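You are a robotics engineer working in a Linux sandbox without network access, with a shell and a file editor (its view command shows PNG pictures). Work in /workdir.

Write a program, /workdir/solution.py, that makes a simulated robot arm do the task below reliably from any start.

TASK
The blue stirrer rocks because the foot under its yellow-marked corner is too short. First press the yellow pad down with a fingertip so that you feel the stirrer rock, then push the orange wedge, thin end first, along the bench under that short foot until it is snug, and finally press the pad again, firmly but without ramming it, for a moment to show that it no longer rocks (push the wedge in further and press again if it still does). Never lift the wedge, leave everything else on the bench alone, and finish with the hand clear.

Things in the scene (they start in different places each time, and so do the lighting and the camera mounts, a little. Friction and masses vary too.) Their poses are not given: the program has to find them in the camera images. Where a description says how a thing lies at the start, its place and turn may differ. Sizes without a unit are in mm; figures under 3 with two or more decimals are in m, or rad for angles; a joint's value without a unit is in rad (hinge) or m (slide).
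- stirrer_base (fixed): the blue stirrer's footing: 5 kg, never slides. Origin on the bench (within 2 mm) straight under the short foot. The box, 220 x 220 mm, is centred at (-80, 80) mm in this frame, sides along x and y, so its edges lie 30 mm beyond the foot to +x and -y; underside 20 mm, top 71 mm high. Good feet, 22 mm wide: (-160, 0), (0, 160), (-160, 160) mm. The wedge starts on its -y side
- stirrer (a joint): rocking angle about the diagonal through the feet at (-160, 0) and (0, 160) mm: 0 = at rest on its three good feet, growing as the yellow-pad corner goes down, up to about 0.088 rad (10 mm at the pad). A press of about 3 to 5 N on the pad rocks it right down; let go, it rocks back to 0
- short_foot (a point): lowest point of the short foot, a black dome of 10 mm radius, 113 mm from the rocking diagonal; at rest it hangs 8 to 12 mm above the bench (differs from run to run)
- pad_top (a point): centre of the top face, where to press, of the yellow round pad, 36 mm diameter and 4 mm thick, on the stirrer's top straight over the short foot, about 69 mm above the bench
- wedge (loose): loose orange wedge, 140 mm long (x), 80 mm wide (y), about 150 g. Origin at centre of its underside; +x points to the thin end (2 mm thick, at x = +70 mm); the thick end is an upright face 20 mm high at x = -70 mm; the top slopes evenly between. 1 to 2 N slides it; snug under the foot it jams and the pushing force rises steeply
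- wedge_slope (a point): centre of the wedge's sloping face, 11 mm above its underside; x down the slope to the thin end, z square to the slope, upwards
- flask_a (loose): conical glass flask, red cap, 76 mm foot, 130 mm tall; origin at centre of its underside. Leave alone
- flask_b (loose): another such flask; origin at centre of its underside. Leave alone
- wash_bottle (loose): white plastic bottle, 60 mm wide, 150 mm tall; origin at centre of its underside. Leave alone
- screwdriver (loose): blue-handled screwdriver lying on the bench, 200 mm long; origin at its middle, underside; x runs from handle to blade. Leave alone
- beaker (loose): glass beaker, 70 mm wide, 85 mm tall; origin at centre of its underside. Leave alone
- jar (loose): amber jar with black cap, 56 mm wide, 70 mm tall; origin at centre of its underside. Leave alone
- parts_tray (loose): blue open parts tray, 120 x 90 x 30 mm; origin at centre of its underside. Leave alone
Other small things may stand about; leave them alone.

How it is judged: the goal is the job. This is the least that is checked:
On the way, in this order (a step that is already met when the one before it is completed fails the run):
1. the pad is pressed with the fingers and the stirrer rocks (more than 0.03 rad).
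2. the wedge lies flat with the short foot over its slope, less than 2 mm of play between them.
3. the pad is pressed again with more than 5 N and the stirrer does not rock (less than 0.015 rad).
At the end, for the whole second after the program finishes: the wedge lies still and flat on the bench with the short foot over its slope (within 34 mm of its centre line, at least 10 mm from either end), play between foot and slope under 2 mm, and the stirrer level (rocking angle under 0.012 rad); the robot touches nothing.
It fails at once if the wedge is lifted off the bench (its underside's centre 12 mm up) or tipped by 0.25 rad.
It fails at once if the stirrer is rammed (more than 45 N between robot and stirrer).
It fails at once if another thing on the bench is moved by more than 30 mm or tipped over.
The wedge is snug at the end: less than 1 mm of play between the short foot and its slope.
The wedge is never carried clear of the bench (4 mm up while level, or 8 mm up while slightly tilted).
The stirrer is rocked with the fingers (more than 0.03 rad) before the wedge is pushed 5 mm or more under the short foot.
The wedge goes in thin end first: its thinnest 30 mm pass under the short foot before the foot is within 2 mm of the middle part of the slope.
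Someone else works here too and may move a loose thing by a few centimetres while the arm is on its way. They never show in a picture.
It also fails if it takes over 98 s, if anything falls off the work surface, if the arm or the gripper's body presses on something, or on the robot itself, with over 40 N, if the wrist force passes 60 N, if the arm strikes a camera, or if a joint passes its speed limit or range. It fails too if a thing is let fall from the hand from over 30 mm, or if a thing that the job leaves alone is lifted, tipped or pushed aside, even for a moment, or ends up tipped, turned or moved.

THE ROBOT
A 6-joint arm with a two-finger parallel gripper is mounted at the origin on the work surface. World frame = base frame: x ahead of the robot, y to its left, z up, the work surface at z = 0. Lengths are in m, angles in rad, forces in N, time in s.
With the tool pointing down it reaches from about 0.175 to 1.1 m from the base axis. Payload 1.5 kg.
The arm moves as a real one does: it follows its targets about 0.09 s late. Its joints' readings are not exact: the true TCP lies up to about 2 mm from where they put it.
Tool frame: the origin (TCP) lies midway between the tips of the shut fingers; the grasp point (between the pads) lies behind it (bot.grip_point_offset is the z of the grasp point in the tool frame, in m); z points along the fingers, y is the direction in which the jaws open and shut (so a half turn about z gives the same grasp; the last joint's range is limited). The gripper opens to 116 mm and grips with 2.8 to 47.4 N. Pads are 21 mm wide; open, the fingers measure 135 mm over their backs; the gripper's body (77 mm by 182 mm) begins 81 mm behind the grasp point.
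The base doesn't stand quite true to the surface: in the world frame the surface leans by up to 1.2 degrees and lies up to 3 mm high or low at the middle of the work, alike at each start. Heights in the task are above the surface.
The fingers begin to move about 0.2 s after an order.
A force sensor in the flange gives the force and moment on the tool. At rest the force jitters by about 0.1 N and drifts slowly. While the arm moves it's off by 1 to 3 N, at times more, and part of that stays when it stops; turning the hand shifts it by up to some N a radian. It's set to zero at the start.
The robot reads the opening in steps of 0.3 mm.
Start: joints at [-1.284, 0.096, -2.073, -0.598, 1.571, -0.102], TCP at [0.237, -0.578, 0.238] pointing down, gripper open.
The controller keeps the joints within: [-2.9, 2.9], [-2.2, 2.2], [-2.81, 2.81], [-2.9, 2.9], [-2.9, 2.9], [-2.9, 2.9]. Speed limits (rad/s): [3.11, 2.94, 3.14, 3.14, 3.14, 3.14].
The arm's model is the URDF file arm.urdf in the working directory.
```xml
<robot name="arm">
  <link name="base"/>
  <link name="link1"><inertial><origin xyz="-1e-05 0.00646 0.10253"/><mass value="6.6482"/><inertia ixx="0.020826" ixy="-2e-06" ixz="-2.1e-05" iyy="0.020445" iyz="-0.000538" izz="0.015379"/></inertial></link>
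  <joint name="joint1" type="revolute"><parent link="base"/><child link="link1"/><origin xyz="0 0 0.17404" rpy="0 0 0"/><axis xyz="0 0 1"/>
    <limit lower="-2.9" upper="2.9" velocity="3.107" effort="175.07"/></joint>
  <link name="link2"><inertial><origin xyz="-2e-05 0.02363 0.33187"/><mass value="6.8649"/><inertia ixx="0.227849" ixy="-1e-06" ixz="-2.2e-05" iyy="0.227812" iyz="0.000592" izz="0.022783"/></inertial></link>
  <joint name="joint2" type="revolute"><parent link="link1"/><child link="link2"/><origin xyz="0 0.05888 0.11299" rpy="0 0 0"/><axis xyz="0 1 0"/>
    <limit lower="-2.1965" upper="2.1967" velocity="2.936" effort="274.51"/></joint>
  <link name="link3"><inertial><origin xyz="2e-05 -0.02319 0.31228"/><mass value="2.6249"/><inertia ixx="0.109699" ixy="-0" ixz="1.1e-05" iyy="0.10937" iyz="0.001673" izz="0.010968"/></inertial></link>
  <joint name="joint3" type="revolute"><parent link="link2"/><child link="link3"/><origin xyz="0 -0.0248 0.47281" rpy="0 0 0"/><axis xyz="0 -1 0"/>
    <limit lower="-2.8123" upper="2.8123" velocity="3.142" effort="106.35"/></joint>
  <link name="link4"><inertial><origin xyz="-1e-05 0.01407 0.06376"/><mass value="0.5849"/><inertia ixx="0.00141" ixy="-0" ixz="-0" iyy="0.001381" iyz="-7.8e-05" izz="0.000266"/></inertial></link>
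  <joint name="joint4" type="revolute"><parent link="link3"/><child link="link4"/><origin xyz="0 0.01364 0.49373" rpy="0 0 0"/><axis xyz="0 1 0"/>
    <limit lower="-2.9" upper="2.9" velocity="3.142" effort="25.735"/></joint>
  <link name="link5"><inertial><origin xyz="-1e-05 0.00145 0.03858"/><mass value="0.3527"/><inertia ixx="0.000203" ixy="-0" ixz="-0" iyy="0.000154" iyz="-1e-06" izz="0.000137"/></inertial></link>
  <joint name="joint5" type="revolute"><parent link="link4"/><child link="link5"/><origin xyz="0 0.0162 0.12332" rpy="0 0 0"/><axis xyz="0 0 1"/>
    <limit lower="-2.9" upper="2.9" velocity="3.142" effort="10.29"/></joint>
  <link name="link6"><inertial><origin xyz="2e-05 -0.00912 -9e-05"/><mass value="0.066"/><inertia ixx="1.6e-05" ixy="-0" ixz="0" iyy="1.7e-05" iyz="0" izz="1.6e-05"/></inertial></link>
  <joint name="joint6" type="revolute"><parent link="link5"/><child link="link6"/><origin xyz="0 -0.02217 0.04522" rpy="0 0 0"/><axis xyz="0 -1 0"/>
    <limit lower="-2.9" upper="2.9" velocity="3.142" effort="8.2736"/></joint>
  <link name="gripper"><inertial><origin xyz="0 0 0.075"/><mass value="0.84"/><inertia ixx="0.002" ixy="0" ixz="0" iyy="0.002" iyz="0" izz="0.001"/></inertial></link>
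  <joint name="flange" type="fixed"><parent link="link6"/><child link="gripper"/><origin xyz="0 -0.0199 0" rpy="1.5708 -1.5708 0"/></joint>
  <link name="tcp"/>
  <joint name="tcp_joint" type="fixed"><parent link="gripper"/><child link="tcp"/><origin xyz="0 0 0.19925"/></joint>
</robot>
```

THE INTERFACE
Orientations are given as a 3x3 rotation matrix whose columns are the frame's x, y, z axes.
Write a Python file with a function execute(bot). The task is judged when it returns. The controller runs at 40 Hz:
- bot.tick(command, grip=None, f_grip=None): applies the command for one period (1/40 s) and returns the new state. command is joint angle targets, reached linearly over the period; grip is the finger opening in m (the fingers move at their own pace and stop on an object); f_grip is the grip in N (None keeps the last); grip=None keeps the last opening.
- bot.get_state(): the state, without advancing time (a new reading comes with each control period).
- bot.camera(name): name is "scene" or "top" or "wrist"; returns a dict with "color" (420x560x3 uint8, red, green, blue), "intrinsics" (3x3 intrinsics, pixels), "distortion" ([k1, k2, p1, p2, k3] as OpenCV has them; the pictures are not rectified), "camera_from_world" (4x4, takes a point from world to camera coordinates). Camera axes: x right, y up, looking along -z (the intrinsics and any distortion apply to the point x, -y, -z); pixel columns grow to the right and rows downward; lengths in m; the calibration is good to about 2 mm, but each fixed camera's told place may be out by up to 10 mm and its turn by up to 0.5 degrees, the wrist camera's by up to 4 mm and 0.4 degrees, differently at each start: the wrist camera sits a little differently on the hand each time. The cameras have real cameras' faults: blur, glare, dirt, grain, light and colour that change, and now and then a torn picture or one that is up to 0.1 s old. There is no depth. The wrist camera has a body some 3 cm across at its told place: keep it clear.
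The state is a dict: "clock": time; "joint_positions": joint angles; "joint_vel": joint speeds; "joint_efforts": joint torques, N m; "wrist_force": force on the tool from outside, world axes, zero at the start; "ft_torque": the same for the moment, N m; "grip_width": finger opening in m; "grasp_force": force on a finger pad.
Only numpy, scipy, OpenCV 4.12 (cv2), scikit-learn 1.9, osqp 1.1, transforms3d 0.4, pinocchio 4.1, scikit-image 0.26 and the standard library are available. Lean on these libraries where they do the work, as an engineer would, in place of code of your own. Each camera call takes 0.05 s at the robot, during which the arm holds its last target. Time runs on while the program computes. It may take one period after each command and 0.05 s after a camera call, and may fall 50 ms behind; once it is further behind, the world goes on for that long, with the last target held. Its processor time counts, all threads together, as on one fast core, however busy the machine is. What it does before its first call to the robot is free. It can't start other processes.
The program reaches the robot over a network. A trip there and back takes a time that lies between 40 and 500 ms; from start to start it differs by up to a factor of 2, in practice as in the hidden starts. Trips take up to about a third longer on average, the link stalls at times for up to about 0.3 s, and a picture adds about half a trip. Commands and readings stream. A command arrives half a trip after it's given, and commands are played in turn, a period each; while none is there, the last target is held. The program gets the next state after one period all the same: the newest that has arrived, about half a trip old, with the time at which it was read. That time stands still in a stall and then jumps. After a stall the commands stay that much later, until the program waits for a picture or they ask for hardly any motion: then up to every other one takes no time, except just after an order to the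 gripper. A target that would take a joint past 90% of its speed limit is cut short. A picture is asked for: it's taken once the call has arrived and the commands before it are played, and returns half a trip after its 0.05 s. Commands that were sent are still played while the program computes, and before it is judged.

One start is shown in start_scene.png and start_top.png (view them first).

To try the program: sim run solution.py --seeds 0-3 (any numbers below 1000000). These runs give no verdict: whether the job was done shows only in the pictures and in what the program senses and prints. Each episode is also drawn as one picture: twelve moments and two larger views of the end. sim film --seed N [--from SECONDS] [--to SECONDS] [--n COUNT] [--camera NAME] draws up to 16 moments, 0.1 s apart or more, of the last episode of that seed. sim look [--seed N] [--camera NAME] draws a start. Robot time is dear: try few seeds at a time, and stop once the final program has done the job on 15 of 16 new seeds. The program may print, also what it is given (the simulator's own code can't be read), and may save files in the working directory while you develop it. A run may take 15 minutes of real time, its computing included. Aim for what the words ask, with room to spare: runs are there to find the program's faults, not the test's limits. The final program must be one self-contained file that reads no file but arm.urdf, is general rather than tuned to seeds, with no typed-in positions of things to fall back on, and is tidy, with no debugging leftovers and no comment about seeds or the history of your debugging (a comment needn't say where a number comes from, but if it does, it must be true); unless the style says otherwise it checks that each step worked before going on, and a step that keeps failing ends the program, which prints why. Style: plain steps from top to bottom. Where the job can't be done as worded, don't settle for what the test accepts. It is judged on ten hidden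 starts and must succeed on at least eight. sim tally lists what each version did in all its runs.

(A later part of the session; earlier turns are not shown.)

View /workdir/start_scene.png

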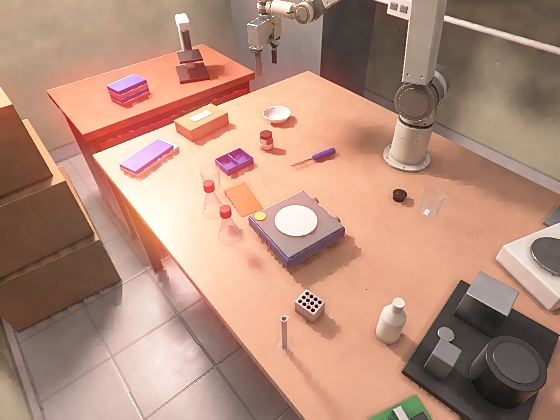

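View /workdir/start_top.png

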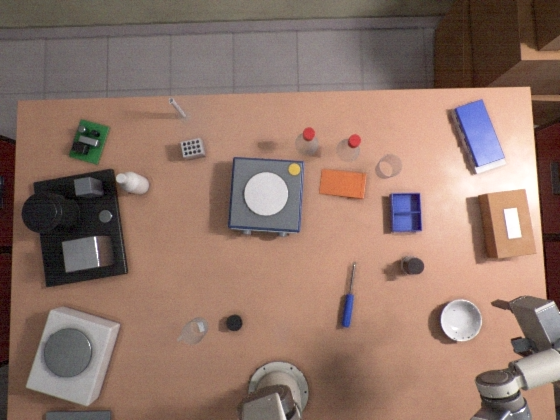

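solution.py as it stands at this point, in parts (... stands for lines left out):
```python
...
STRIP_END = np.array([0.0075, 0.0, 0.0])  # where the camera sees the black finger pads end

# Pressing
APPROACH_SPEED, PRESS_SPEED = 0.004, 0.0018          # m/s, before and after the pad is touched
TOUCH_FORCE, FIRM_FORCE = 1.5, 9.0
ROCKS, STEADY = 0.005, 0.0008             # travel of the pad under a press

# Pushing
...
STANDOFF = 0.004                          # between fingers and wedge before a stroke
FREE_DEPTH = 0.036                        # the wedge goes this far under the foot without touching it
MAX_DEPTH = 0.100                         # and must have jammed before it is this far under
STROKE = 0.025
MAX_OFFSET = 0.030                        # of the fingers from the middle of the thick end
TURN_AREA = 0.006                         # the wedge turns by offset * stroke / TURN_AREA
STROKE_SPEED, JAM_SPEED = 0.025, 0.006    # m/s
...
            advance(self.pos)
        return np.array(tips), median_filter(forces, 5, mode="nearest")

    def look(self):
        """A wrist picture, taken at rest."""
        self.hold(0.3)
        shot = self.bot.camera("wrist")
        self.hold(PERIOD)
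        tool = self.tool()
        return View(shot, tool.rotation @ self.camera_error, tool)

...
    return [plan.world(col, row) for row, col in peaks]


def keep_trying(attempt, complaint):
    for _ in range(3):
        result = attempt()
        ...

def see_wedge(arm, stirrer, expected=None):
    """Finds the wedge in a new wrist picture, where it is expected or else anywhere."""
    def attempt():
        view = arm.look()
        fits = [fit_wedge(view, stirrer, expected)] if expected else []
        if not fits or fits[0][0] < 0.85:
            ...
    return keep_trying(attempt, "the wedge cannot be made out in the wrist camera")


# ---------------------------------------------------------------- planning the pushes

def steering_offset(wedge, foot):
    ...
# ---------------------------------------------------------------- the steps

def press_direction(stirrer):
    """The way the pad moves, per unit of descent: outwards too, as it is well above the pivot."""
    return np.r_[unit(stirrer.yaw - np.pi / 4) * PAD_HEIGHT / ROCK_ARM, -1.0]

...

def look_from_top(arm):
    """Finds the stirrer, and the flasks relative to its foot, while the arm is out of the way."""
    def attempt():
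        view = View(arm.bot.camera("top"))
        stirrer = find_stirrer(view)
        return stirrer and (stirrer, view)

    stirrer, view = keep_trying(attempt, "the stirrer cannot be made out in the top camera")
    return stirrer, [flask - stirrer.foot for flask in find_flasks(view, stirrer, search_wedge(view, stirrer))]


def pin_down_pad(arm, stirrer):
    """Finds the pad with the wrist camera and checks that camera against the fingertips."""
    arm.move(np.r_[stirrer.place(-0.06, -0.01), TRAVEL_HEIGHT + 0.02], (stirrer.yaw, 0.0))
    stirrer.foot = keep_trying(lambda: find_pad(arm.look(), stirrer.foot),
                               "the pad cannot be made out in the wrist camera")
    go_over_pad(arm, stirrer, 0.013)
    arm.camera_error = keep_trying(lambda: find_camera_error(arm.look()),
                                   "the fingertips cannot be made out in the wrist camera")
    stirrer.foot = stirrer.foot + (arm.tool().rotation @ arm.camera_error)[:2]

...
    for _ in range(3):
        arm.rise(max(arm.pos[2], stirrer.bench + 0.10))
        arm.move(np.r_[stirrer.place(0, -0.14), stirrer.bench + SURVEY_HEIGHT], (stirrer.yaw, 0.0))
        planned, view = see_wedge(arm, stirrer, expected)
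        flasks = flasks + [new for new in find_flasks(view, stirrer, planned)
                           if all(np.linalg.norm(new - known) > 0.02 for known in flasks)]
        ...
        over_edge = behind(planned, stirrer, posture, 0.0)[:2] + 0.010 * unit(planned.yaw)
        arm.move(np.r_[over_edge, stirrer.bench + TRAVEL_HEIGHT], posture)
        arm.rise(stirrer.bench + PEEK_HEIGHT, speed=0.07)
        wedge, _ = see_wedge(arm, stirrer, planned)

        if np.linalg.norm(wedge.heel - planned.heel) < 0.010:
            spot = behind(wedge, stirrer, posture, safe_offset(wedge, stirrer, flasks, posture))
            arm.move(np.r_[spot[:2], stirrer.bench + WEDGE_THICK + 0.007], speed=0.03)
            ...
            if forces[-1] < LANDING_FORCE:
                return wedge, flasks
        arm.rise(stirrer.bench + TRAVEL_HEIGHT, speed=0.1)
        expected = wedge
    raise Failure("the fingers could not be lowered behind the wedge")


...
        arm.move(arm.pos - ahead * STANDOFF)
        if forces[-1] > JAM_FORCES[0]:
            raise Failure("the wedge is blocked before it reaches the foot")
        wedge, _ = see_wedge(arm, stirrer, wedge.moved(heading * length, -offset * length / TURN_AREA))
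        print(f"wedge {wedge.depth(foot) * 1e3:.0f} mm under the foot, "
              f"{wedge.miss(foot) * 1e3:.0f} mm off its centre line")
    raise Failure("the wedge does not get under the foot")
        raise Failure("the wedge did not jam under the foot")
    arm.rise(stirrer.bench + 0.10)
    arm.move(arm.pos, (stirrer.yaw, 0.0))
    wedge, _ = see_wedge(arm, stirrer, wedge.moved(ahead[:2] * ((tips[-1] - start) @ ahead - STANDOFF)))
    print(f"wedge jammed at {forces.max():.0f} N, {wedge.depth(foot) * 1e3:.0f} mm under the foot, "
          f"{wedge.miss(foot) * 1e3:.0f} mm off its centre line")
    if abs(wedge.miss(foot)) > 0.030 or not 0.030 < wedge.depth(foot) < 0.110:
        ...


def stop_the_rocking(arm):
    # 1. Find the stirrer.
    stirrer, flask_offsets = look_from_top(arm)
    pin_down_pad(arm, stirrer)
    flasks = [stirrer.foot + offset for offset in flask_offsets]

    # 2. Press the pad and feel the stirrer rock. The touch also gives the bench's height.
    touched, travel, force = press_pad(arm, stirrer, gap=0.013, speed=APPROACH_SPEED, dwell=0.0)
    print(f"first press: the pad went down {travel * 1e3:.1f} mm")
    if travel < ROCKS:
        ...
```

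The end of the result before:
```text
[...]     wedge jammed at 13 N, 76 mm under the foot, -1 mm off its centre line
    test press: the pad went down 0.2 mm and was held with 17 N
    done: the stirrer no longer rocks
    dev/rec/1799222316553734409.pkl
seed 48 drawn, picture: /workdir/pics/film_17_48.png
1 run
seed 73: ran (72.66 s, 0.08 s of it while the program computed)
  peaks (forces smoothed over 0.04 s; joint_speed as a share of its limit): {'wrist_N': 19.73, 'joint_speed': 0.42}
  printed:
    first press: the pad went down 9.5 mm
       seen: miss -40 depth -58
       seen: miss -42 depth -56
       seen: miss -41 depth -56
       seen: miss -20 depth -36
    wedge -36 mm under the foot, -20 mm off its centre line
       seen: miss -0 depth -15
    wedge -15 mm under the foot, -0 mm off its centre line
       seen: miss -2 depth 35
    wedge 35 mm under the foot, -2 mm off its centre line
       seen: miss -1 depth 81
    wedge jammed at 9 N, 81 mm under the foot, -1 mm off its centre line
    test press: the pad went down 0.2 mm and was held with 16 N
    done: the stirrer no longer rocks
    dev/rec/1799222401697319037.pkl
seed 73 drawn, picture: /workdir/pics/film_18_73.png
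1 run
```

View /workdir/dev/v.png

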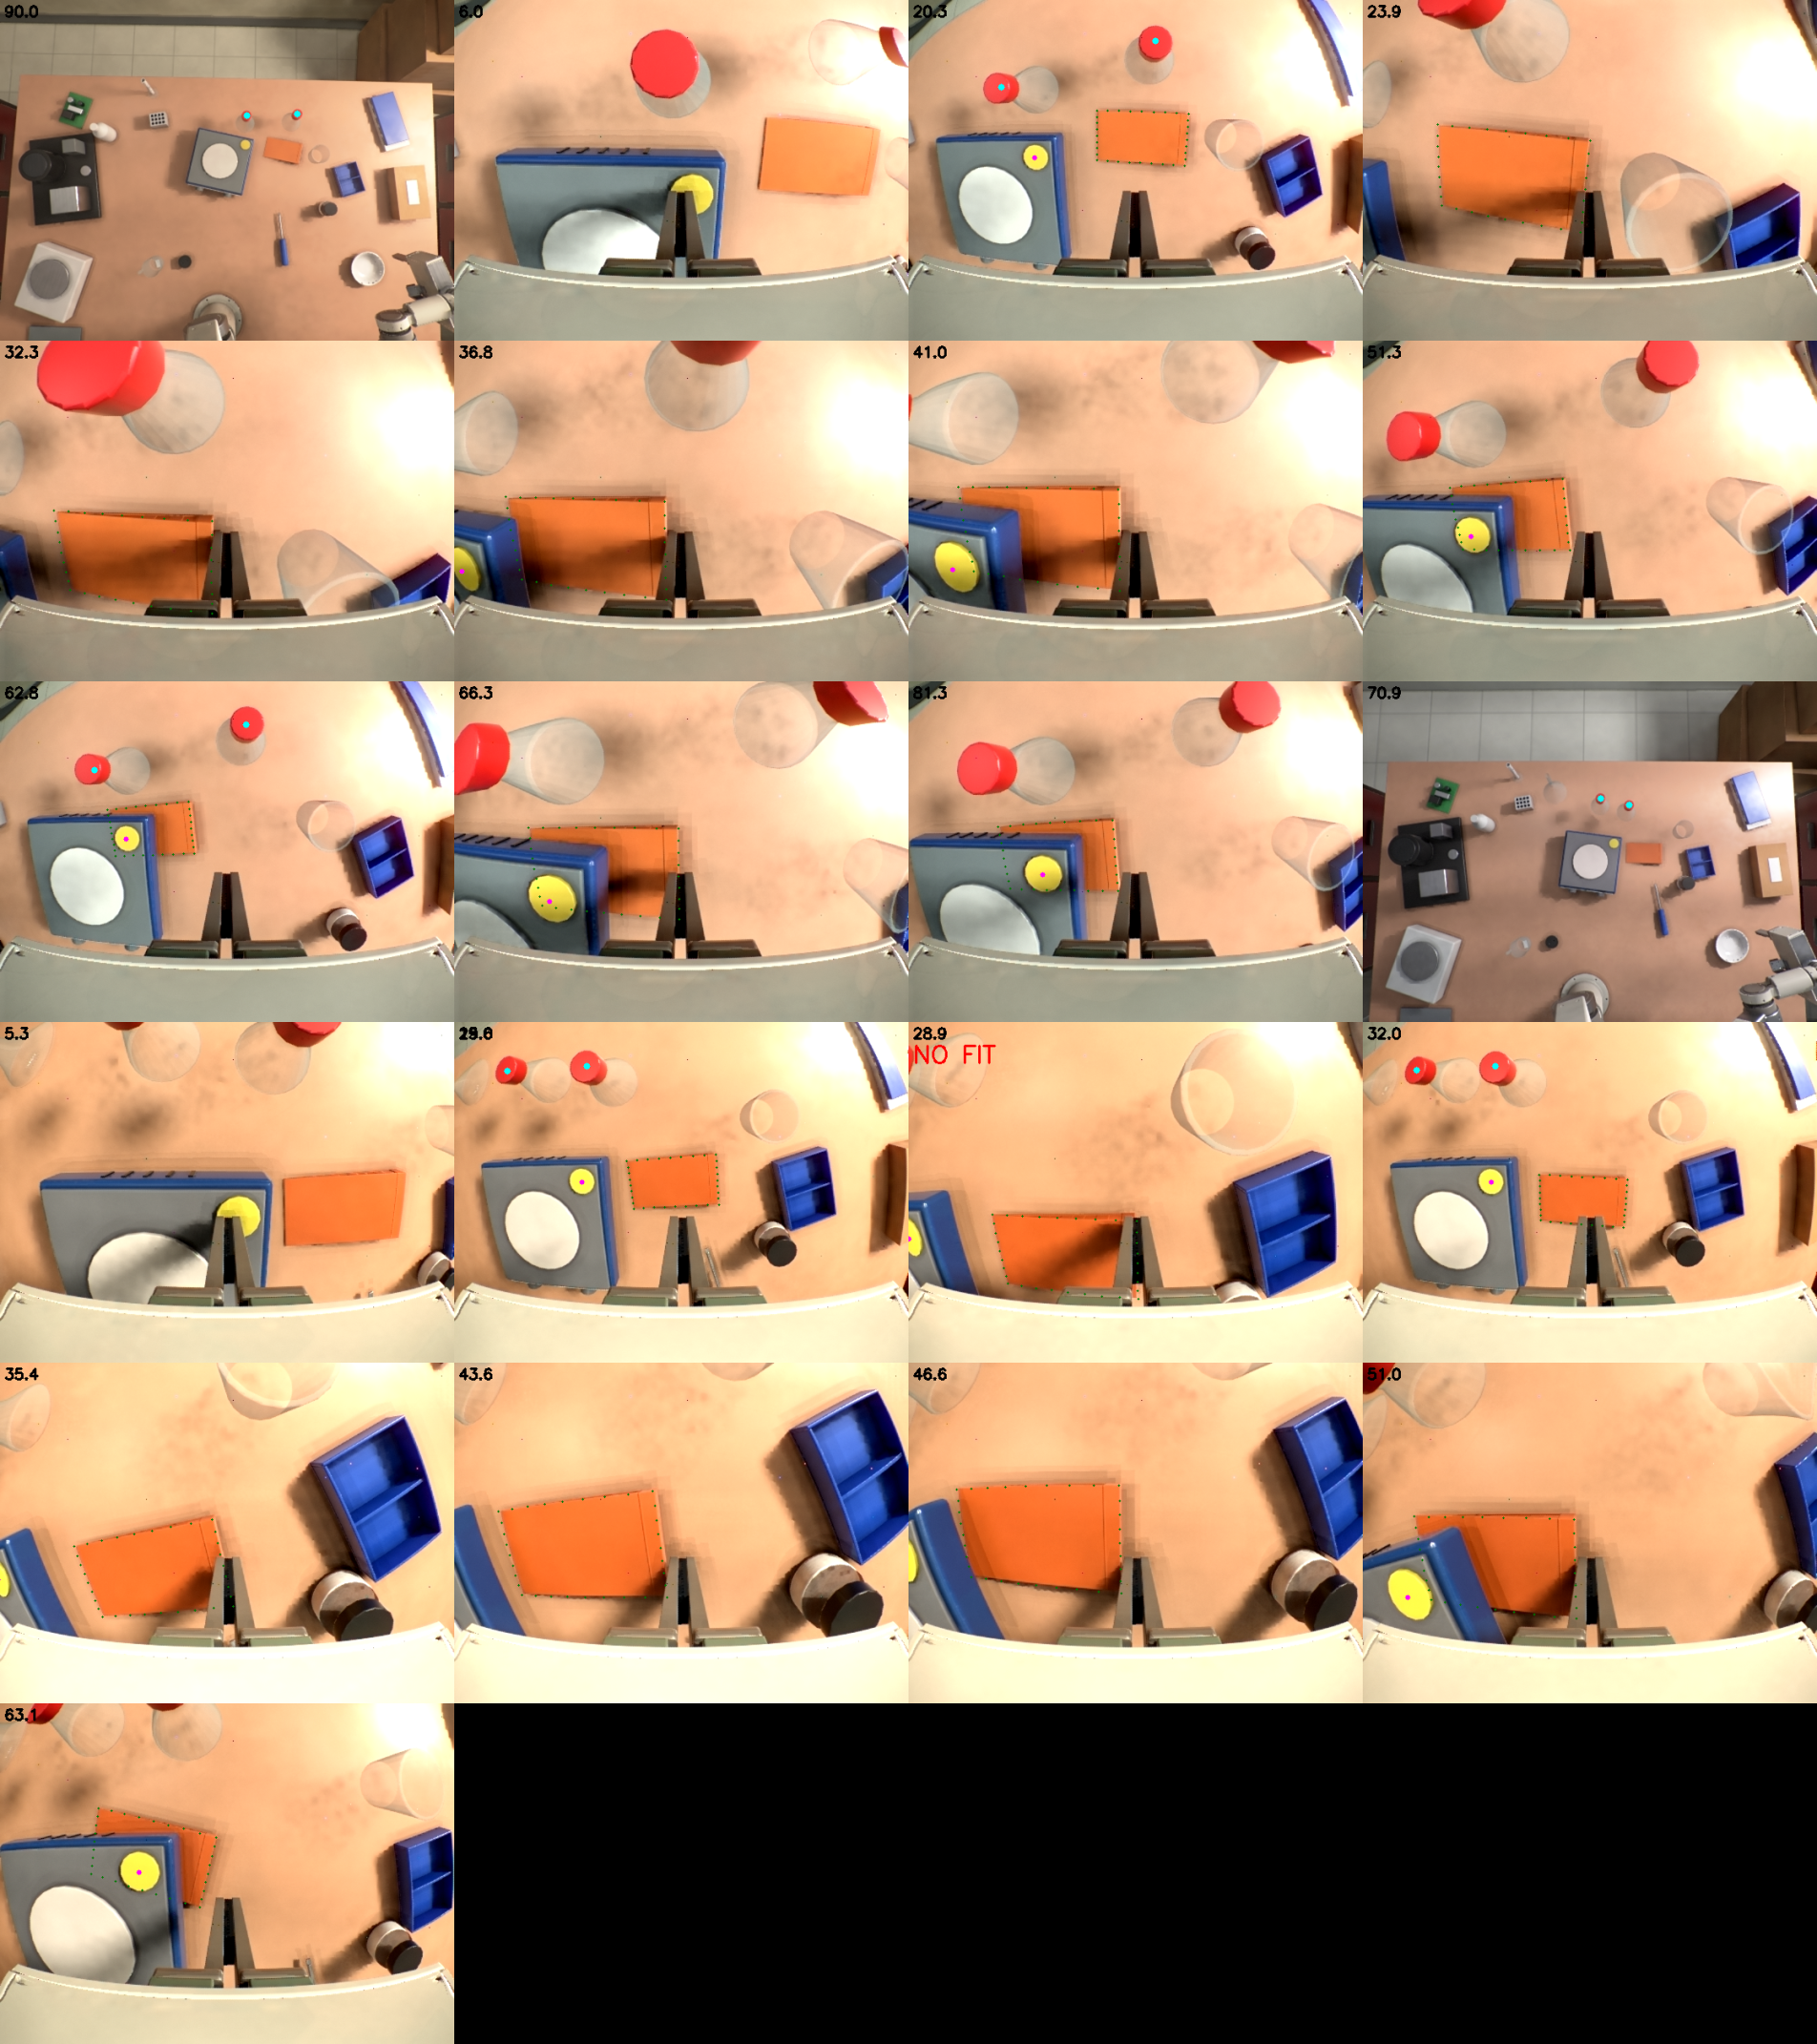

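```bash
cd /workdir; python3 - <<'E'
s=open('solution.py').read()
def rep(a,b):
    global s
    assert s.count(a)==1,a
    s=s.replace(a,b)
a=s.index('def keep_trying'); b=s.index('# ---------------------------------------------------------------- planning')
s=s[:a]+'''def find_wedge(view, stirrer, expected):
    """The wedge, looked for where it is expected and, if that fits poorly, anywhere."""
    fits = [fit_wedge(view, stirrer, expected)] if expected else []
    if not fits or fits[0][0] < 0.85:
        fits.append(fit_wedge(view, stirrer, search_wedge(view, stirrer)))
    share, wedge = max(fits, key=lambda fit: fit[0])
    return wedge if share >= 0.55 else None


def see(arm, camera, what, find, *args):
    """Takes up to three pictures until `find` has a result. Returns it and the view."""
    for _ in range(3):
        view = arm.look(camera)
        result = find(view, *args)
        if result is not None:
            return result, view
    raise Failure(f"{what} cannot be made out in the {camera} camera")


'''+s[b:]
rep('''    def look(self):
        """A wrist picture, taken at rest."""
        self.hold(0.3)
        shot = self.bot.camera("wrist")
        self.hold(PERIOD)
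''','''    def look(self, camera):
        """A picture, taken with the arm at rest."""
        self.hold(0.3)
        shot = self.bot.camera(camera)
        if camera != "wrist":
            return View(shot)
        self.hold(PERIOD)
''')
a=s.index('    def attempt():\n        view = View(arm.bot.camera("top"))'); b=s.index('    return stirrer, [flask')
s=s[:a]+'    stirrer, view = see(arm, "top", "the stirrer", find_stirrer)\n'+s[b:]
rep('''    stirrer.foot = keep_trying(lambda: find_pad(arm.look(), stirrer.foot),
                               "the pad cannot be made out in the wrist camera")''','''    stirrer.foot, _ = see(arm, "wrist", "the pad", find_pad, stirrer.foot)''')
rep('''    arm.camera_error = keep_trying(lambda: find_camera_error(arm.look()),
                                   "the fingertips cannot be made out in the wrist camera")''','''    arm.camera_error, _ = see(arm, "wrist", "the fingertips", find_camera_error)''')
rep('see_wedge(arm, stirrer, expected)','see(arm, "wrist", "the wedge", find_wedge, stirrer, expected)')
rep('''        wedge, _ = see_wedge(arm, stirrer, planned)

        if np.linalg''','''        wedge = find_wedge(arm.look("wrist"), stirrer, planned)

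        if wedge and np.linalg''')
rep('        expected = wedge\n','        expected = wedge or planned\n')
rep('''        wedge, _ = see_wedge(arm, stirrer, wedge.moved(heading * length, -offset * length / TURN_AREA))
''','''        expected = wedge.moved(heading * length, -offset * length / TURN_AREA)
        wedge, _ = see(arm, "wrist", "the wedge", find_wedge, stirrer, expected)
''')
rep('''    wedge, _ = see_wedge(arm, stirrer, wedge.moved(ahead[:2] * ((tips[-1] - start) @ ahead - STANDOFF)))
''','''    expected = wedge.moved(ahead[:2] * ((tips[-1] - start) @ ahead - STANDOFF))
    wedge, _ = see(arm, "wrist", "the wedge", find_wedge, stirrer, expected)
''')
rep('touched, travel, force = press_pad','touched, travel, _ = press_pad')
rep('APPROACH_SPEED, PRESS_SPEED = 0.004, 0.0018          # m/s, before and after the pad is touched','APPROACH_SPEED = 0.004                    # m/s, while feeling for a touch\nPRESS_SPEED = 0.0018                      # m/s, slow enough to stop in time over a slow link')
rep('# travel of the pad under a press',"# the pad's travel under a press: at least, at most")
rep('STROKE = 0.025\n','STROKE = 0.025                            # length of a steering stroke\n')
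rep('''    """The way the pad moves, per unit of descent: outwards too, as it is well above the pivot."""''','''    """The pad's motion per unit of descent. It swings outwards too, being well above the pivot."""''')
rep('    stirrer, flask_offsets','    stirrer, flask_offsets') 
rep('# 1. Find the stirrer.','# 1. Find the stirrer and the flasks.')
open('solution.py','w').write(s)
E
cat solution.py; awk 'length>115' solution.py
```

```text
"""Stops the stirrer rocking: feel it rock, push the wedge under its short foot, press again.

All touching is done with the shut fingers. Lengths are in m, angles in rad, forces in N.
"""
from dataclasses import dataclass
from itertools import product

import cv2
import numpy as np
import pinocchio as pin
from scipy.ndimage import gaussian_filter1d, map_coordinates, median_filter
from scipy.optimize import least_squares
from scipy.special import softmax
from skimage.feature import peak_local_max

PERIOD = 1 / 40
UP = np.array([0.0, 0.0, 1.0])

# The stirrer, in its own frame (origin under the short foot)
PAD_HEIGHT, PAD_RADIUS = 0.069, 0.018
BOX_CENTRE, BOX_HALF, BOX_HEIGHTS = np.array([-0.080, 0.080]), 0.110, (0.020, 0.071)
ROCK_ARM = 0.113                          # from the short foot to the rocking diagonal

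# The wedge and the flasks
WEDGE_LENGTH, WEDGE_WIDTH, WEDGE_THICK, WEDGE_THIN = 0.140, 0.080, 0.020, 0.002
WEDGE_BEVEL = 0.0015                      # the orange face ends this far short of the thick end
CAP_HEIGHT = 0.125
FLASK_SPHERES = np.array([[0.010, 0.038], [0.040, 0.032], [0.070, 0.025],
                          [0.095, 0.020], [0.115, 0.020]])          # height, radius

# The hand, in the tool frame; boxes are (lowest corner, highest corner)
FINGERS = np.array([[-0.0105, -0.0105, -0.0925], [0.0105, 0.0105, 0.0]])
BODY = np.array([[-0.0385, -0.091, -0.200], [0.0385, 0.091, -0.0925]])
FINGERTIPS = np.array([[-0.0095, -0.0095, -0.009], [0.0095, 0.0095, 0.0]])
IN_VIEW = (FINGERS, np.array([[-0.012, -0.034, -0.110], [0.012, 0.034, -0.088]]),
           np.array([[-0.100, -0.200, -0.114], [0.023, 0.200, -0.110]]))   # what blocks the wrist camera
STRIP_END = np.array([0.0075, 0.0, 0.0])  # where the camera sees the black finger pads end

# Pressing
APPROACH_SPEED = 0.004                    # m/s, while feeling for a touch
PRESS_SPEED = 0.0018                      # m/s, slow enough to stop in time over a slow link
TOUCH_FORCE, FIRM_FORCE = 1.5, 9.0
ROCKS, STEADY = 0.005, 0.0008             # the pad's travel under a press: at least, at most

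# Pushing
PUSH_HEIGHT, PEEK_HEIGHT, TRAVEL_HEIGHT, SURVEY_HEIGHT = 0.011, 0.035, 0.160, 0.220
STANDOFF = 0.004                          # between fingers and wedge before a stroke
FREE_DEPTH = 0.036                        # the wedge goes this far under the foot without touching it
MAX_DEPTH = 0.100                         # and must have jammed before it is this far under
STROKE = 0.025                            # length of a steering stroke
MAX_OFFSET = 0.030                        # of the fingers from the middle of the thick end
TURN_AREA = 0.006                         # the wedge turns by offset * stroke / TURN_AREA
STROKE_SPEED, JAM_SPEED = 0.025, 0.006    # m/s
LANDING_FORCE = 4.0                       # the fingers have come down on something
JAM_FORCES = (7.0, 11.0)                  # first try, second try


class Failure(Exception):
    """A step did not work and the job ends."""


# ---------------------------------------------------------------- geometry

def rot(angle):
    return np.array([[np.cos(angle), -np.sin(angle)], [np.sin(angle), np.cos(angle)]])


def unit(angle):
    return np.array([np.cos(angle), np.sin(angle)])


def hand_rotation(yaw, lean):
    """The tool pointing down with its x axis at `yaw`, leant about the jaw axis."""
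    return pin.rpy.rpyToMatrix(np.pi, lean, yaw)


def box_corners(box):
    return np.array(list(product(*box.T)))


@dataclass
class Stirrer:
    foot: np.ndarray
    yaw: float
    bench: float = 0.0                    # height of the bench beside it

    def place(self, x, y):
        return self.foot + rot(self.yaw) @ [x, y]

    def corners(self):
        square = product(*np.c_[BOX_CENTRE - BOX_HALF, BOX_CENTRE + BOX_HALF])
        return np.array([[*self.place(*xy), self.bench + z] for xy, z in product(square, BOX_HEIGHTS)])


@dataclass
class Wedge:
    centre: np.ndarray
    yaw: float                            # from the thick end to the thin end

    @property
    def heel(self):
        """The middle of the thick end."""
        return self.centre - unit(self.yaw) * WEDGE_LENGTH / 2

    def corners(self, bench):
        local = product((-WEDGE_LENGTH / 2, WEDGE_LENGTH / 2), (-WEDGE_WIDTH / 2, WEDGE_WIDTH / 2))
        return np.array([[*(self.centre + rot(self.yaw) @ xy), bench + z]
                         for xy, z in product(local, (0.0, WEDGE_THICK))])

    def depth(self, foot):
        """How far the thin end is past the foot."""
        return WEDGE_LENGTH - (foot - self.heel) @ unit(self.yaw)

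    def miss(self, foot):
        """How far the foot is to the left of the centre line."""
        return (foot - self.heel) @ unit(self.yaw + np.pi / 2)

    def aim(self, foot):
        """The heading that would put the centre line under the foot."""
        return self.yaw + np.arctan2(self.miss(foot), WEDGE_LENGTH - self.depth(foot))

    def moved(self, shift, turn=0.0):
        """The wedge after its heel has moved by `shift` and it has turned about the heel."""
        return Wedge(self.heel + shift + unit(self.yaw + turn) * WEDGE_LENGTH / 2, self.yaw + turn)


# ---------------------------------------------------------------- the arm

class Arm:
    """Straight-line moves of the shut fingers, with or without an eye on the force."""

    def __init__(self, bot):
        self.model = pin.buildModelFromUrdf("arm.urdf")
        self.data = self.model.createData()
        self.frame = self.model.getFrameId("tcp")
        self.bot = bot
        self.state = bot.get_state()
        self.q = np.array(self.state["joint_positions"], float)
        start = self.tool()
        self.pos = start.translation.copy()
        self.posture = np.array([np.arctan2(start.rotation[1, 0], start.rotation[0, 0]), 0.0])
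        self.camera_error = np.zeros(3)   # true minus told place of the wrist camera, tool frame

    def tool(self, q=None):
        """The tool's pose at `q`, or at the newest joint reading."""
        q = self.state["joint_positions"] if q is None else q
        pin.framesForwardKinematics(self.model, self.data, np.asarray(q, float))
        return self.data.oMf[self.frame].copy()

    def step(self, pos, posture):
        goal = pin.SE3(hand_rotation(*posture), pos)
        q = self.q.copy()
        for _ in range(3):
            error = pin.log6(self.tool(q).actInv(goal)).vector
            q += np.linalg.solve(pin.computeFrameJacobian(self.model, self.data, q, self.frame), error)
        if np.any(np.abs(q) > self.model.upperPositionLimit - 0.02) or np.abs(q - self.q).max() > 0.07:
            raise Failure("the arm cannot reach the pose it needs")
        self.q, self.pos, self.posture = q, pos, posture
        self.state = self.bot.tick(q, grip=0.0, f_grip=30.0)

    def hold(self, seconds):
        for _ in range(round(seconds / PERIOD)):
            self.step(self.pos, self.posture)

    def move(self, goal, posture=None, speed=0.25):
        """A smooth move at a mean speed of at most `speed`; `posture` is (yaw, lean)."""
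        start, old = self.pos, self.posture
        new = old if posture is None else np.array(posture, float)
        length = np.linalg.norm(goal - start)
        seconds = max(length / speed, 3 * np.sqrt(length), np.abs(new - old).max() / 0.9, 0.2)
        for t in np.linspace(0, 1, round(seconds / PERIOD) + 1)[1:]:
            s = t ** 3 * (10 - 15 * t + 6 * t ** 2)
            self.step(start + s * (goal - start), old + s * (new - old))

    def rise(self, z, speed=0.25):
        self.move(np.r_[self.pos[:2], z], speed=speed)

    def resting_force(self):
        """Waits until the readings show the arm at rest on its target, and averages the force."""
        forces = []
        for _ in range(round(2.0 / PERIOD)):
            self.hold(PERIOD)
            forces.append(self.state["wrist_force"])
            if (np.linalg.norm(self.tool().translation - self.pos) > 0.002
                    or np.abs(self.state["joint_vel"]).max() > 0.015):
                forces = forces[-1:]
            if len(forces) == 8:
                break
        return np.mean(forces, axis=0)

    def feel(self, shift, speed, axis, limit, dwell=0.0, loaded_speed=None):
        """Moves by `shift` until the force against `axis` passes `limit`, then waits for `dwell`.
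        While something is being touched, it moves at `loaded_speed` if that is given.

        Returns the fingertips' positions and that force, one per period. The move pauses
        while no new readings come, so that a stalled link does not add to the overshoot.
        """
        zero = self.resting_force()
        start, length = self.pos, np.linalg.norm(shift)
        tips, forces = [], []

        def advance(pos):
            before = self.state["clock"]
            self.step(pos, self.posture)
            tips.append(self.tool().translation)
            forces.append((zero - self.state["wrist_force"]) @ axis)
            return self.state["clock"] > before

        done, fresh = 0.0, True
        while done < length and (len(forces) < 2 or min(forces[-2:]) < limit):
            loaded = loaded_speed and forces and forces[-1] > TOUCH_FORCE
            if fresh:
                done = min(done + (loaded_speed if loaded else speed) * PERIOD, length)
            fresh = advance(start + shift * done / length)
        for _ in range(round(dwell / PERIOD)):
            advance(self.pos)
        return np.array(tips), median_filter(forces, 5, mode="nearest")

    def look(self, camera):
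        """A picture, taken with the arm at rest."""
        self.hold(0.3)
        shot = self.bot.camera(camera)
        if camera != "wrist":
            return View(shot)
        self.hold(PERIOD)
        tool = self.tool()
        return View(shot, tool.rotation @ self.camera_error, tool)


# ---------------------------------------------------------------- seeing

class View:
    """A picture with its calibration; `tool` is the hand's pose when it is a wrist picture."""

    def __init__(self, shot, camera_error=(0.0, 0.0, 0.0), tool=None):
        self.rgb = shot["color"].astype(np.float32)
        self.intrinsics = np.array(shot["intrinsics"], float)
        self.distortion = np.array(shot["distortion"], float)
        told = np.diag([1.0, -1.0, -1.0]) @ np.array(shot["camera_from_world"])[:3]
        self.eye = -told[:, :3].T @ told[:, 3] + camera_error
        self.camera_from_world = np.c_[told[:, :3], -told[:, :3] @ self.eye]
        self.tool = tool


class Plan:
    """A square part of a view, redrawn to scale (`step` per pixel) on the level plane `z`."""

    def __init__(self, view, centre, z, half, step, yaw=0.0):
        n = round(half / step)
        self.view, self.z, self.step = view, z, step
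        self.axes = rot(yaw) * step
        self.origin = centre - self.axes @ [n, n]
        homography = view.camera_from_world @ np.vstack([np.c_[self.axes, self.origin], [0, 0, z], [0, 0, 1]])
        maps = cv2.initUndistortRectifyMap(view.intrinsics, view.distortion, np.linalg.inv(homography),
                                           np.eye(3), (2 * n + 1, 2 * n + 1), cv2.CV_32FC1)
        outside = np.median(view.rgb[::8, ::8], axis=(0, 1)).tolist()
        image = cv2.remap(view.rgb, *maps, cv2.INTER_LINEAR, borderValue=outside)
        self.red, self.green, self.blue = cv2.split(image)

    def world(self, col, row):
        return self.origin + self.axes @ [col, row]

    def pixels(self, points):
        """The (column, row) at which points in space show."""
        eye = self.view.eye
        rays = points - eye
        on_plane = eye[:2] + rays[..., :2] * (self.z - eye[2]) / rays[..., 2:]
        return (on_plane - self.origin) @ np.linalg.inv(self.axes).T

    def covered(self, *solids):
        """Marks what shows the hand or one of the convex `solids`, with a margin."""
        tool = self.view.tool
        hand = [] if tool is None else [box_corners(b) @ tool.rotation.T + tool.translation for b in IN_VIEW]
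        mask = np.zeros(self.red.shape, np.uint8)
        for corners in [*hand, *solids]:
            cv2.fillConvexPoly(mask, cv2.convexHull(self.pixels(corners).astype(np.int32)), 1)
        return cv2.dilate(mask, np.ones((7, 7), np.uint8)) > 0

    def warmth(self):
        """High on the wedge, middling on the bench, low on the stirrer's rim, at any exposure."""
        return (self.red - self.blue) / (self.red + self.blue + 30)


def blur(image, sigma):
    return cv2.GaussianBlur(image, (0, 0), sigma)


def sample(image, pixels):
    return map_coordinates(image, [pixels[..., 1], pixels[..., 0]], order=1, mode="nearest")


def square_outline(count):
    """Points on the left, right, near and far side of the square that spans -1 to 1."""
    along, one = np.linspace(-0.92, 0.92, count), np.ones(count)
    return np.vstack([np.c_[along, one], np.c_[along, -one], np.c_[-one, along], np.c_[one, along]])


def yellow_discs(plan):
    """Yields the pixel and the contrast of each pad-sized yellow spot, the clearest first."""
    yellow = np.minimum(plan.red, plan.green) - plan.blue
    radius = PAD_RADIUS / plan.step
    n = round(1.45 * radius)
    ring = cv2.circle(np.zeros((2 * n + 1, 2 * n + 1), np.uint8), (n, n), n, 1)
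    inner = blur(yellow, 0.4 * radius)
    spot = inner - cv2.dilate(blur(yellow, 0.15 * radius), ring)
    for row, col in peak_local_max(spot, min_distance=n, threshold_abs=10, num_peaks=5):
        disc = yellow[row - n:row + n + 1, col - n:col + n + 1] > inner[row, col] - spot[row, col] / 2
        yield np.argwhere(disc).mean(axis=0)[::-1] + [col - n, row - n], spot[row, col]


def find_stirrer(view):
    """Searches the arm's reach for a yellow disc in the corner of a blue-rimmed square."""
    plan = Plan(view, np.array([0.55, 0.0]), PAD_HEIGHT, 0.6, 0.003)
    warm = plan.warmth()
    yaws = np.radians(np.arange(-180.0, 180.0))
    on_rim, around = (np.einsum("ijy,nj->yni", rot(yaws), BOX_CENTRE + half * square_outline(15)) / plan.step
                      for half in (BOX_HALF - 0.003, BOX_HALF + 0.015))
    best, stirrer = 0.0, None
    for pixel, contrast in yellow_discs(plan):
        rim = (sample(warm, pixel + around) - sample(warm, pixel + on_rim)).mean(axis=1)
        if rim.max() > 0.04 and rim.max() * contrast > best:
            best, stirrer = rim.max() * contrast, Stirrer(plan.world(*pixel), yaws[rim.argmax()])
    return stirrer


def find_pad(view, near):
    plan = Plan(view, near, PAD_HEIGHT, 0.065, 0.001)
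    return next((plan.world(*pixel) for pixel, _ in yellow_discs(plan)), None)


def find_camera_error(view):
    """Compares where the shut fingers' black pads end in the picture with where they should."""
    tool = view.tool
    end = tool.act(STRIP_END)
    plan = Plan(view, end[:2], end[2], 0.018, 0.00025, np.arctan2(tool.rotation[1, 0], tool.rotation[0, 0]))
    template = np.ones((49, 61), np.float32)
    template[12:37, :41] = 0
    brightness = np.log(np.max([plan.red, plan.green, plan.blue], axis=0) + 40)
< truncated lines 339-360 >
...fit_wedge(view, stirrer, wedge):
    """Refines a wedge pose on the edges of its outline.
    Returns the share of the visible outline that lies on an edge, and the pose."""
    plan = Plan(view, wedge.centre, stirrer.bench, 0.14, 0.0007)
    warm = blur(plan.warmth(), 1.0)
    covered = plan.covered(stirrer.corners()).astype(np.float32)

    count = 30
    outline = square_outline(count) * [WEDGE_LENGTH / 2, WEDGE_WIDTH / 2]
    outline[:, 0] = np.maximum(outline[:, 0], WEDGE_BEVEL - WEDGE_LENGTH / 2)
    outward = np.repeat([[0, 1], [0, -1], [-1, 0], [1, 0]], count, axis=0)
    top = np.interp(outline[:, 0], [-WEDGE_LENGTH / 2, WEDGE_LENGTH / 2], [WEDGE_THICK, WEDGE_THIN])

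    for reach in (0.016, 0.012, 0.008, 0.008):
        # Across the outline, look for the place where the orange falls off most steeply.
        arms, normals = outline @ rot(wedge.yaw).T, outward @ rot(wedge.yaw).T
        faces_camera = np.sum((view.eye[:2] - wedge.centre - arms) * normals, axis=1) > 0
        points = np.c_[wedge.centre + arms, stirrer.bench + np.where(faces_camera, 0.0, top)]
        offsets = np.arange(-reach, reach + 1e-6, 0.0004)
        across = np.c_[normals, np.zeros(len(normals))][:, None] * offsets[:, None]
        lines = plan.pixels(points[:, None] + across)
        seen = sample(covered, lines) == 0
        drop = -gaussian_filter1d(sample(warm, lines), 2, axis=1, order=1) * seen
        edge = offsets[drop.argmax(axis=1)]
        visible = seen[:, len(offsets) // 2]
        sharp = visible & (drop.max(axis=1) > 0.005)
        if sharp.sum() < 20:
            return 0.0, wedge

        # Unknowns: shift in x and y, turn, and small errors in the apparent width and length.
        # The length's error is put on the thin end, since it is the thick end that gets touched.
        model = np.c_[normals, arms[:, 0] * normals[:, 1] - arms[:, 1] * normals[:, 0],
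                      outward[:, 1] != 0, outward[:, 0] > 0]
        limits = np.array([np.inf, np.inf, np.inf, 0.002, 0.004])
        change = least_squares(lambda p: np.r_[(model @ p - edge)[sharp], 2 * p[3:]], np.zeros(5),
                               bounds=(-limits, limits), loss="cauchy", f_scale=reach / 8,
                               x_scale=[0.001, 0.001, 0.02, 0.001, 0.001]).x
        wedge = Wedge(wedge.centre + change[:2], wedge.yaw + change[2])

    sides, ends = (sharp & (np.abs(model @ change - edge) < 0.0015)).reshape(2, -1).sum(axis=1)
    return ((sides + ends) / visible.sum() if min(sides, ends) >= 6 else 0.0), wedge


def find_flasks(view, stirrer, wedge):
    """The places of the two clearest red caps near the wedge."""
    plan = Plan(view, wedge.heel, stirrer.bench + CAP_HEIGHT, 0.3, 0.003)
    red, green, blue = plan.red, plan.green, plan.blue
    redness = (red - np.maximum(green, blue) - 1.5 * np.abs(green - blue)) / (red + 30)
    redness = np.maximum(redness - max(np.median(redness), 0.03), 0)
    redness *= ~plan.covered(stirrer.corners(), wedge.corners(stirrer.bench))
    spot = blur(redness, 0.008 / plan.step) - blur(redness, 0.03 / plan.step)
    peaks = peak_local_max(spot, min_distance=13, threshold_abs=max(0.07, 0.4 * spot.max()), num_peaks=2)
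    return [plan.world(col, row) for row, col in peaks]


def find_wedge(view, stirrer, expected):
    """The wedge, looked for where it is expected and, if that fits poorly, anywhere."""
    fits = [fit_wedge(view, stirrer, expected)] if expected else []
    if not fits or fits[0][0] < 0.85:
        fits.append(fit_wedge(view, stirrer, search_wedge(view, stirrer)))
    share, wedge = max(fits, key=lambda fit: fit[0])
    return wedge if share >= 0.55 else None


def see(arm, camera, what, find, *args):
    """Takes up to three pictures until `find` has a result. Returns it and the view."""
    for _ in range(3):
        view = arm.look(camera)
        result = find(view, *args)
        if result is not None:
            return result, view
    raise Failure(f"{what} cannot be made out in the {camera} camera")


# ---------------------------------------------------------------- planning the pushes

def steering_offset(wedge, foot):
    """Where to push on the thick end, left of its middle, to turn the wedge towards the foot."""
    return np.clip((wedge.yaw - wedge.aim(foot)) * TURN_AREA / STROKE, -MAX_OFFSET, MAX_OFFSET)


def behind(wedge, stirrer, posture, offset):
    """The tool position just short of touching the thick end at `offset` from its middle."""
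    tips = (box_corners(FINGERTIPS) @ hand_rotation(*posture).T)[:, :2] @ rot(wedge.yaw)
    leading = softmax(tips[:, 0] / 0.002) @ tips[:, 1]
    local = [-tips[:, 0].max() - STANDOFF, np.clip(offset - leading, -MAX_OFFSET, MAX_OFFSET)]
    return np.r_[wedge.heel + rot(wedge.yaw) @ local, stirrer.bench + PUSH_HEIGHT]


def clearance(wedge, stirrer, flasks, posture, offset, length):
    """The least gap between the hand and a flask during a stroke."""
    if not flasks:
        return np.inf
    shift = np.r_[unit(wedge.aim(stirrer.foot)) * length, 0.0]
    path = behind(wedge, stirrer, posture, offset) + np.linspace(0, 1, 8)[:, None] * shift
    spheres = np.array([[*xy, stirrer.bench + z, r] for xy in flasks for z, r in FLASK_SPHERES])
    local = (spheres[:, :3] - path[:, None]) @ hand_rotation(*posture)
    return min((np.linalg.norm(local - np.clip(local, *box), axis=-1) - spheres[:, 3]).min()
               for box in (FINGERS, BODY))


def safe_offset(wedge, stirrer, flasks, posture):
    """As much of the steering offset as the flasks leave room for."""
    for offset in steering_offset(wedge, stirrer.foot) * np.array([1.0, 0.75, 0.5, 0.25]):
        if clearance(wedge, stirrer, flasks, posture, offset, STROKE) > 0.008:
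            return offset
    return 0.0


def choose_posture(wedge, stirrer, flasks):
    """The hand's yaw and lean for the push: upright, with its long body in line with the wedge,
    unless another posture keeps it further from a flask."""
    lengthwise = wedge.aim(stirrer.foot) - np.pi / 2
    bearing = np.arctan2(wedge.heel[1], wedge.heel[0])

    def straight_gap(posture):
        return clearance(wedge, stirrer, flasks, posture, 0.0, MAX_DEPTH - wedge.depth(stirrer.foot))

    def merit(posture):
        offset = safe_offset(wedge, stirrer, flasks, posture)
        gaps = np.array([straight_gap(posture), clearance(wedge, stirrer, flasks, posture, offset, STROKE)])
        return (np.minimum(gaps, 0.03).sum() + 3 * min(gaps.min(), 0.01) + 0.7 * abs(offset)
                - 0.006 * abs(posture[0] - lengthwise) - 0.05 * abs(posture[1]))

    yaws = lengthwise + np.radians(np.arange(-45, 166, 15))
    posture = np.array(max(product(yaws[np.abs(yaws - bearing) < 2.65], (0.0, 0.2, -0.2)), key=merit))
    if straight_gap(posture) < 0:
        raise Failure("a flask leaves the hand no room behind the wedge")
    return posture


# ---------------------------------------------------------------- the steps

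def press_direction(stirrer):
    """The pad's motion per unit of descent. It swings outwards too, being well above the pivot."""
    return np.r_[unit(stirrer.yaw - np.pi / 4) * PAD_HEIGHT / ROCK_ARM, -1.0]


def go_over_pad(arm, stirrer, gap):
    pad = np.r_[stirrer.foot, stirrer.bench + PAD_HEIGHT]
    arm.move(pad - gap * press_direction(stirrer), (stirrer.yaw, 0.0), speed=0.08)


def look_from_top(arm):
    """Finds the stirrer, and the flasks relative to its foot, while the arm is out of the way."""
    stirrer, view = see(arm, "top", "the stirrer", find_stirrer)
    return stirrer, [flask - stirrer.foot for flask in find_flasks(view, stirrer, search_wedge(view, stirrer))]


def pin_down_pad(arm, stirrer):
    """Finds the pad with the wrist camera and checks that camera against the fingertips."""
    arm.move(np.r_[stirrer.place(-0.06, -0.01), TRAVEL_HEIGHT + 0.02], (stirrer.yaw, 0.0))
    stirrer.foot, _ = see(arm, "wrist", "the pad", find_pad, stirrer.foot)
    go_over_pad(arm, stirrer, 0.013)
    arm.camera_error, _ = see(arm, "wrist", "the fingertips", find_camera_error)
    stirrer.foot = stirrer.foot + (arm.tool().rotation @ arm.camera_error)[:2]


def press_pad(arm, stirrer, gap, speed, dwell):
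    """Presses firmly from `gap` above the pad and lets go. Returns the height at which the pad
    was touched, how far it gave way, and the force that it was held down with."""
    go_over_pad(arm, stirrer, gap)
    start = arm.pos
    shift = press_direction(stirrer) * (gap + 0.028)
    tips, forces = arm.feel(shift, speed, -UP, FIRM_FORCE, dwell, PRESS_SPEED)
    arm.move(start, speed=0.03)
    if forces.max() < FIRM_FORCE - 1:
        raise Failure("the fingers met no firm stop on the pad")
    firm = np.argmax(forces >= FIRM_FORCE - 1)
    last_free = max(np.flatnonzero(forces[:firm] < TOUCH_FORCE), default=0)
    touched = tips[last_free:last_free + 2, 2].mean()
    return touched, touched - tips[firm, 2], forces[-1]


def get_behind_wedge(arm, stirrer, expected, flasks):
    """Looks at the wedge and the flasks and lowers the fingers behind the thick end.
    Starts over if the wedge has been moved meanwhile or the fingers land on something."""
    for _ in range(3):
        arm.rise(max(arm.pos[2], stirrer.bench + 0.10))
        arm.move(np.r_[stirrer.place(0, -0.14), stirrer.bench + SURVEY_HEIGHT], (stirrer.yaw, 0.0))
        planned, view = see(arm, "wrist", "the wedge", find_wedge, stirrer, expected)
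        flasks = flasks + [new for new in find_flasks(view, stirrer, planned)
                           if all(np.linalg.norm(new - known) > 0.02 for known in flasks)]
        posture = choose_posture(planned, stirrer, flasks)

        # Come down over the wedge's own edge, where nothing else can stand, and look again.
        over_edge = behind(planned, stirrer, posture, 0.0)[:2] + 0.010 * unit(planned.yaw)
        arm.move(np.r_[over_edge, stirrer.bench + TRAVEL_HEIGHT], posture)
        arm.rise(stirrer.bench + PEEK_HEIGHT, speed=0.07)
        wedge = find_wedge(arm.look("wrist"), stirrer, planned)

        if wedge and np.linalg.norm(wedge.heel - planned.heel) < 0.010:
            spot = behind(wedge, stirrer, posture, safe_offset(wedge, stirrer, flasks, posture))
            arm.move(np.r_[spot[:2], stirrer.bench + WEDGE_THICK + 0.007], speed=0.03)
            _, forces = arm.feel(spot - arm.pos, APPROACH_SPEED, -UP, LANDING_FORCE)
            if forces[-1] < LANDING_FORCE:
                return wedge, flasks
        arm.rise(stirrer.bench + TRAVEL_HEIGHT, speed=0.1)
        expected = wedge or planned
    raise Failure("the fingers could not be lowered behind the wedge")


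def line_up(arm, stirrer, wedge, offset):
    """Backs off the thick end and shifts along it to `offset`."""
    spot = behind(wedge, stirrer, arm.posture, offset)
    ahead = np.r_[unit(wedge.yaw), 0.0]
    arm.move(arm.pos - ahead * max((arm.pos - spot) @ ahead, 0.0))
    arm.move(spot, speed=0.04)


def steer_under_foot(arm, stirrer, wedge, flasks):
    """Pushes in short strokes, off centre as needed, until the thin end is under the foot."""
    foot = stirrer.foot
    for _ in range(10):
        left = FREE_DEPTH - wedge.depth(foot)
        if left < 0.012:
            return wedge
        offset = safe_offset(wedge, stirrer, flasks, arm.posture)
        length = min(left, STROKE if abs(wedge.miss(foot)) > 0.005 else 2 * STROKE)
        heading = unit(wedge.aim(foot))
        line_up(arm, stirrer, wedge, offset)
        ahead = np.r_[heading, 0.0]
        _, forces = arm.feel(ahead * (STANDOFF + length), STROKE_SPEED, ahead, JAM_FORCES[0])
        arm.move(arm.pos - ahead * STANDOFF)
        if forces[-1] > JAM_FORCES[0]:
            raise Failure("the wedge is blocked before it reaches the foot")
        expected = wedge.moved(heading * length, -offset * length / TURN_AREA)
        wedge, _ = see(arm, "wrist", "the wedge", find_wedge, stirrer, expected)
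        print(f"wedge {wedge.depth(foot) * 1e3:.0f} mm under the foot, "
              f"{wedge.miss(foot) * 1e3:.0f} mm off its centre line")
    raise Failure("the wedge does not get under the foot")


def push_snug(arm, stirrer, wedge, jam_force):
    """Pushes straight at the foot until the wedge jams, and checks where it ended up."""
    foot = stirrer.foot
    if abs(wedge.miss(foot)) > 0.028:
        raise Failure("the wedge could not be steered under the foot")
    line_up(arm, stirrer, wedge, 0.0)
    ahead = np.r_[unit(wedge.aim(foot)), 0.0]
    start = arm.pos
    shift = ahead * (STANDOFF + MAX_DEPTH - wedge.depth(foot))
    tips, forces = arm.feel(shift, JAM_SPEED, ahead, jam_force, dwell=0.5)
    arm.move(arm.pos - ahead * 0.015)
    if forces.max() < jam_force - 1:
        raise Failure("the wedge did not jam under the foot")
    arm.rise(stirrer.bench + 0.10)
    arm.move(arm.pos, (stirrer.yaw, 0.0))
    expected = wedge.moved(ahead[:2] * ((tips[-1] - start) @ ahead - STANDOFF))
    wedge, _ = see(arm, "wrist", "the wedge", find_wedge, stirrer, expected)
    print(f"wedge jammed at {forces.max():.0f} N, {wedge.depth(foot) * 1e3:.0f} mm under the foot, "
          f"{wedge.miss(foot) * 1e3:.0f} mm off its centre line")
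    if abs(wedge.miss(foot)) > 0.030 or not 0.030 < wedge.depth(foot) < 0.110:
        raise Failure("the wedge jammed without the foot being on its slope")
    return wedge


def stop_the_rocking(arm):
    # 1. Find the stirrer and the flasks.
    stirrer, flask_offsets = look_from_top(arm)
    pin_down_pad(arm, stirrer)
    flasks = [stirrer.foot + offset for offset in flask_offsets]

    # 2. Press the pad and feel the stirrer rock. The touch also gives the bench's height.
    touched, travel, _ = press_pad(arm, stirrer, gap=0.013, speed=APPROACH_SPEED, dwell=0.0)
    print(f"first press: the pad went down {travel * 1e3:.1f} mm")
    if travel < ROCKS:
        raise Failure("the stirrer did not rock under the first press")
    stirrer.bench = touched - PAD_HEIGHT

    wedge = None
    for jam_force in JAM_FORCES:
        # 3. Push the wedge under the short foot until it is snug.
        wedge, flasks = get_behind_wedge(arm, stirrer, wedge, flasks)
        wedge = steer_under_foot(arm, stirrer, wedge, flasks)
        wedge = push_snug(arm, stirrer, wedge, jam_force)

        # 4. Press the pad again; if it still gives, push the wedge in further.
        arm.move(np.r_[stirrer.foot, arm.pos[2]])
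        _, travel, force = press_pad(arm, stirrer, gap=0.004, speed=PRESS_SPEED, dwell=1.0)
        print(f"test press: the pad went down {travel * 1e3:.1f} mm and was held with {force:.0f} N")
        if travel < STEADY:
            return
    raise Failure("the stirrer still rocks")


def execute(bot):
    arm = Arm(bot)
    try:
        stop_the_rocking(arm)
        print("done: the stirrer no longer rocks")
    except Failure as reason:
        print(f"stopped: {reason}")

    # 5. Take the hand clear.
    arm.rise(max(arm.pos[2], SURVEY_HEIGHT), speed=0.12)
    arm.hold(0.5)
```

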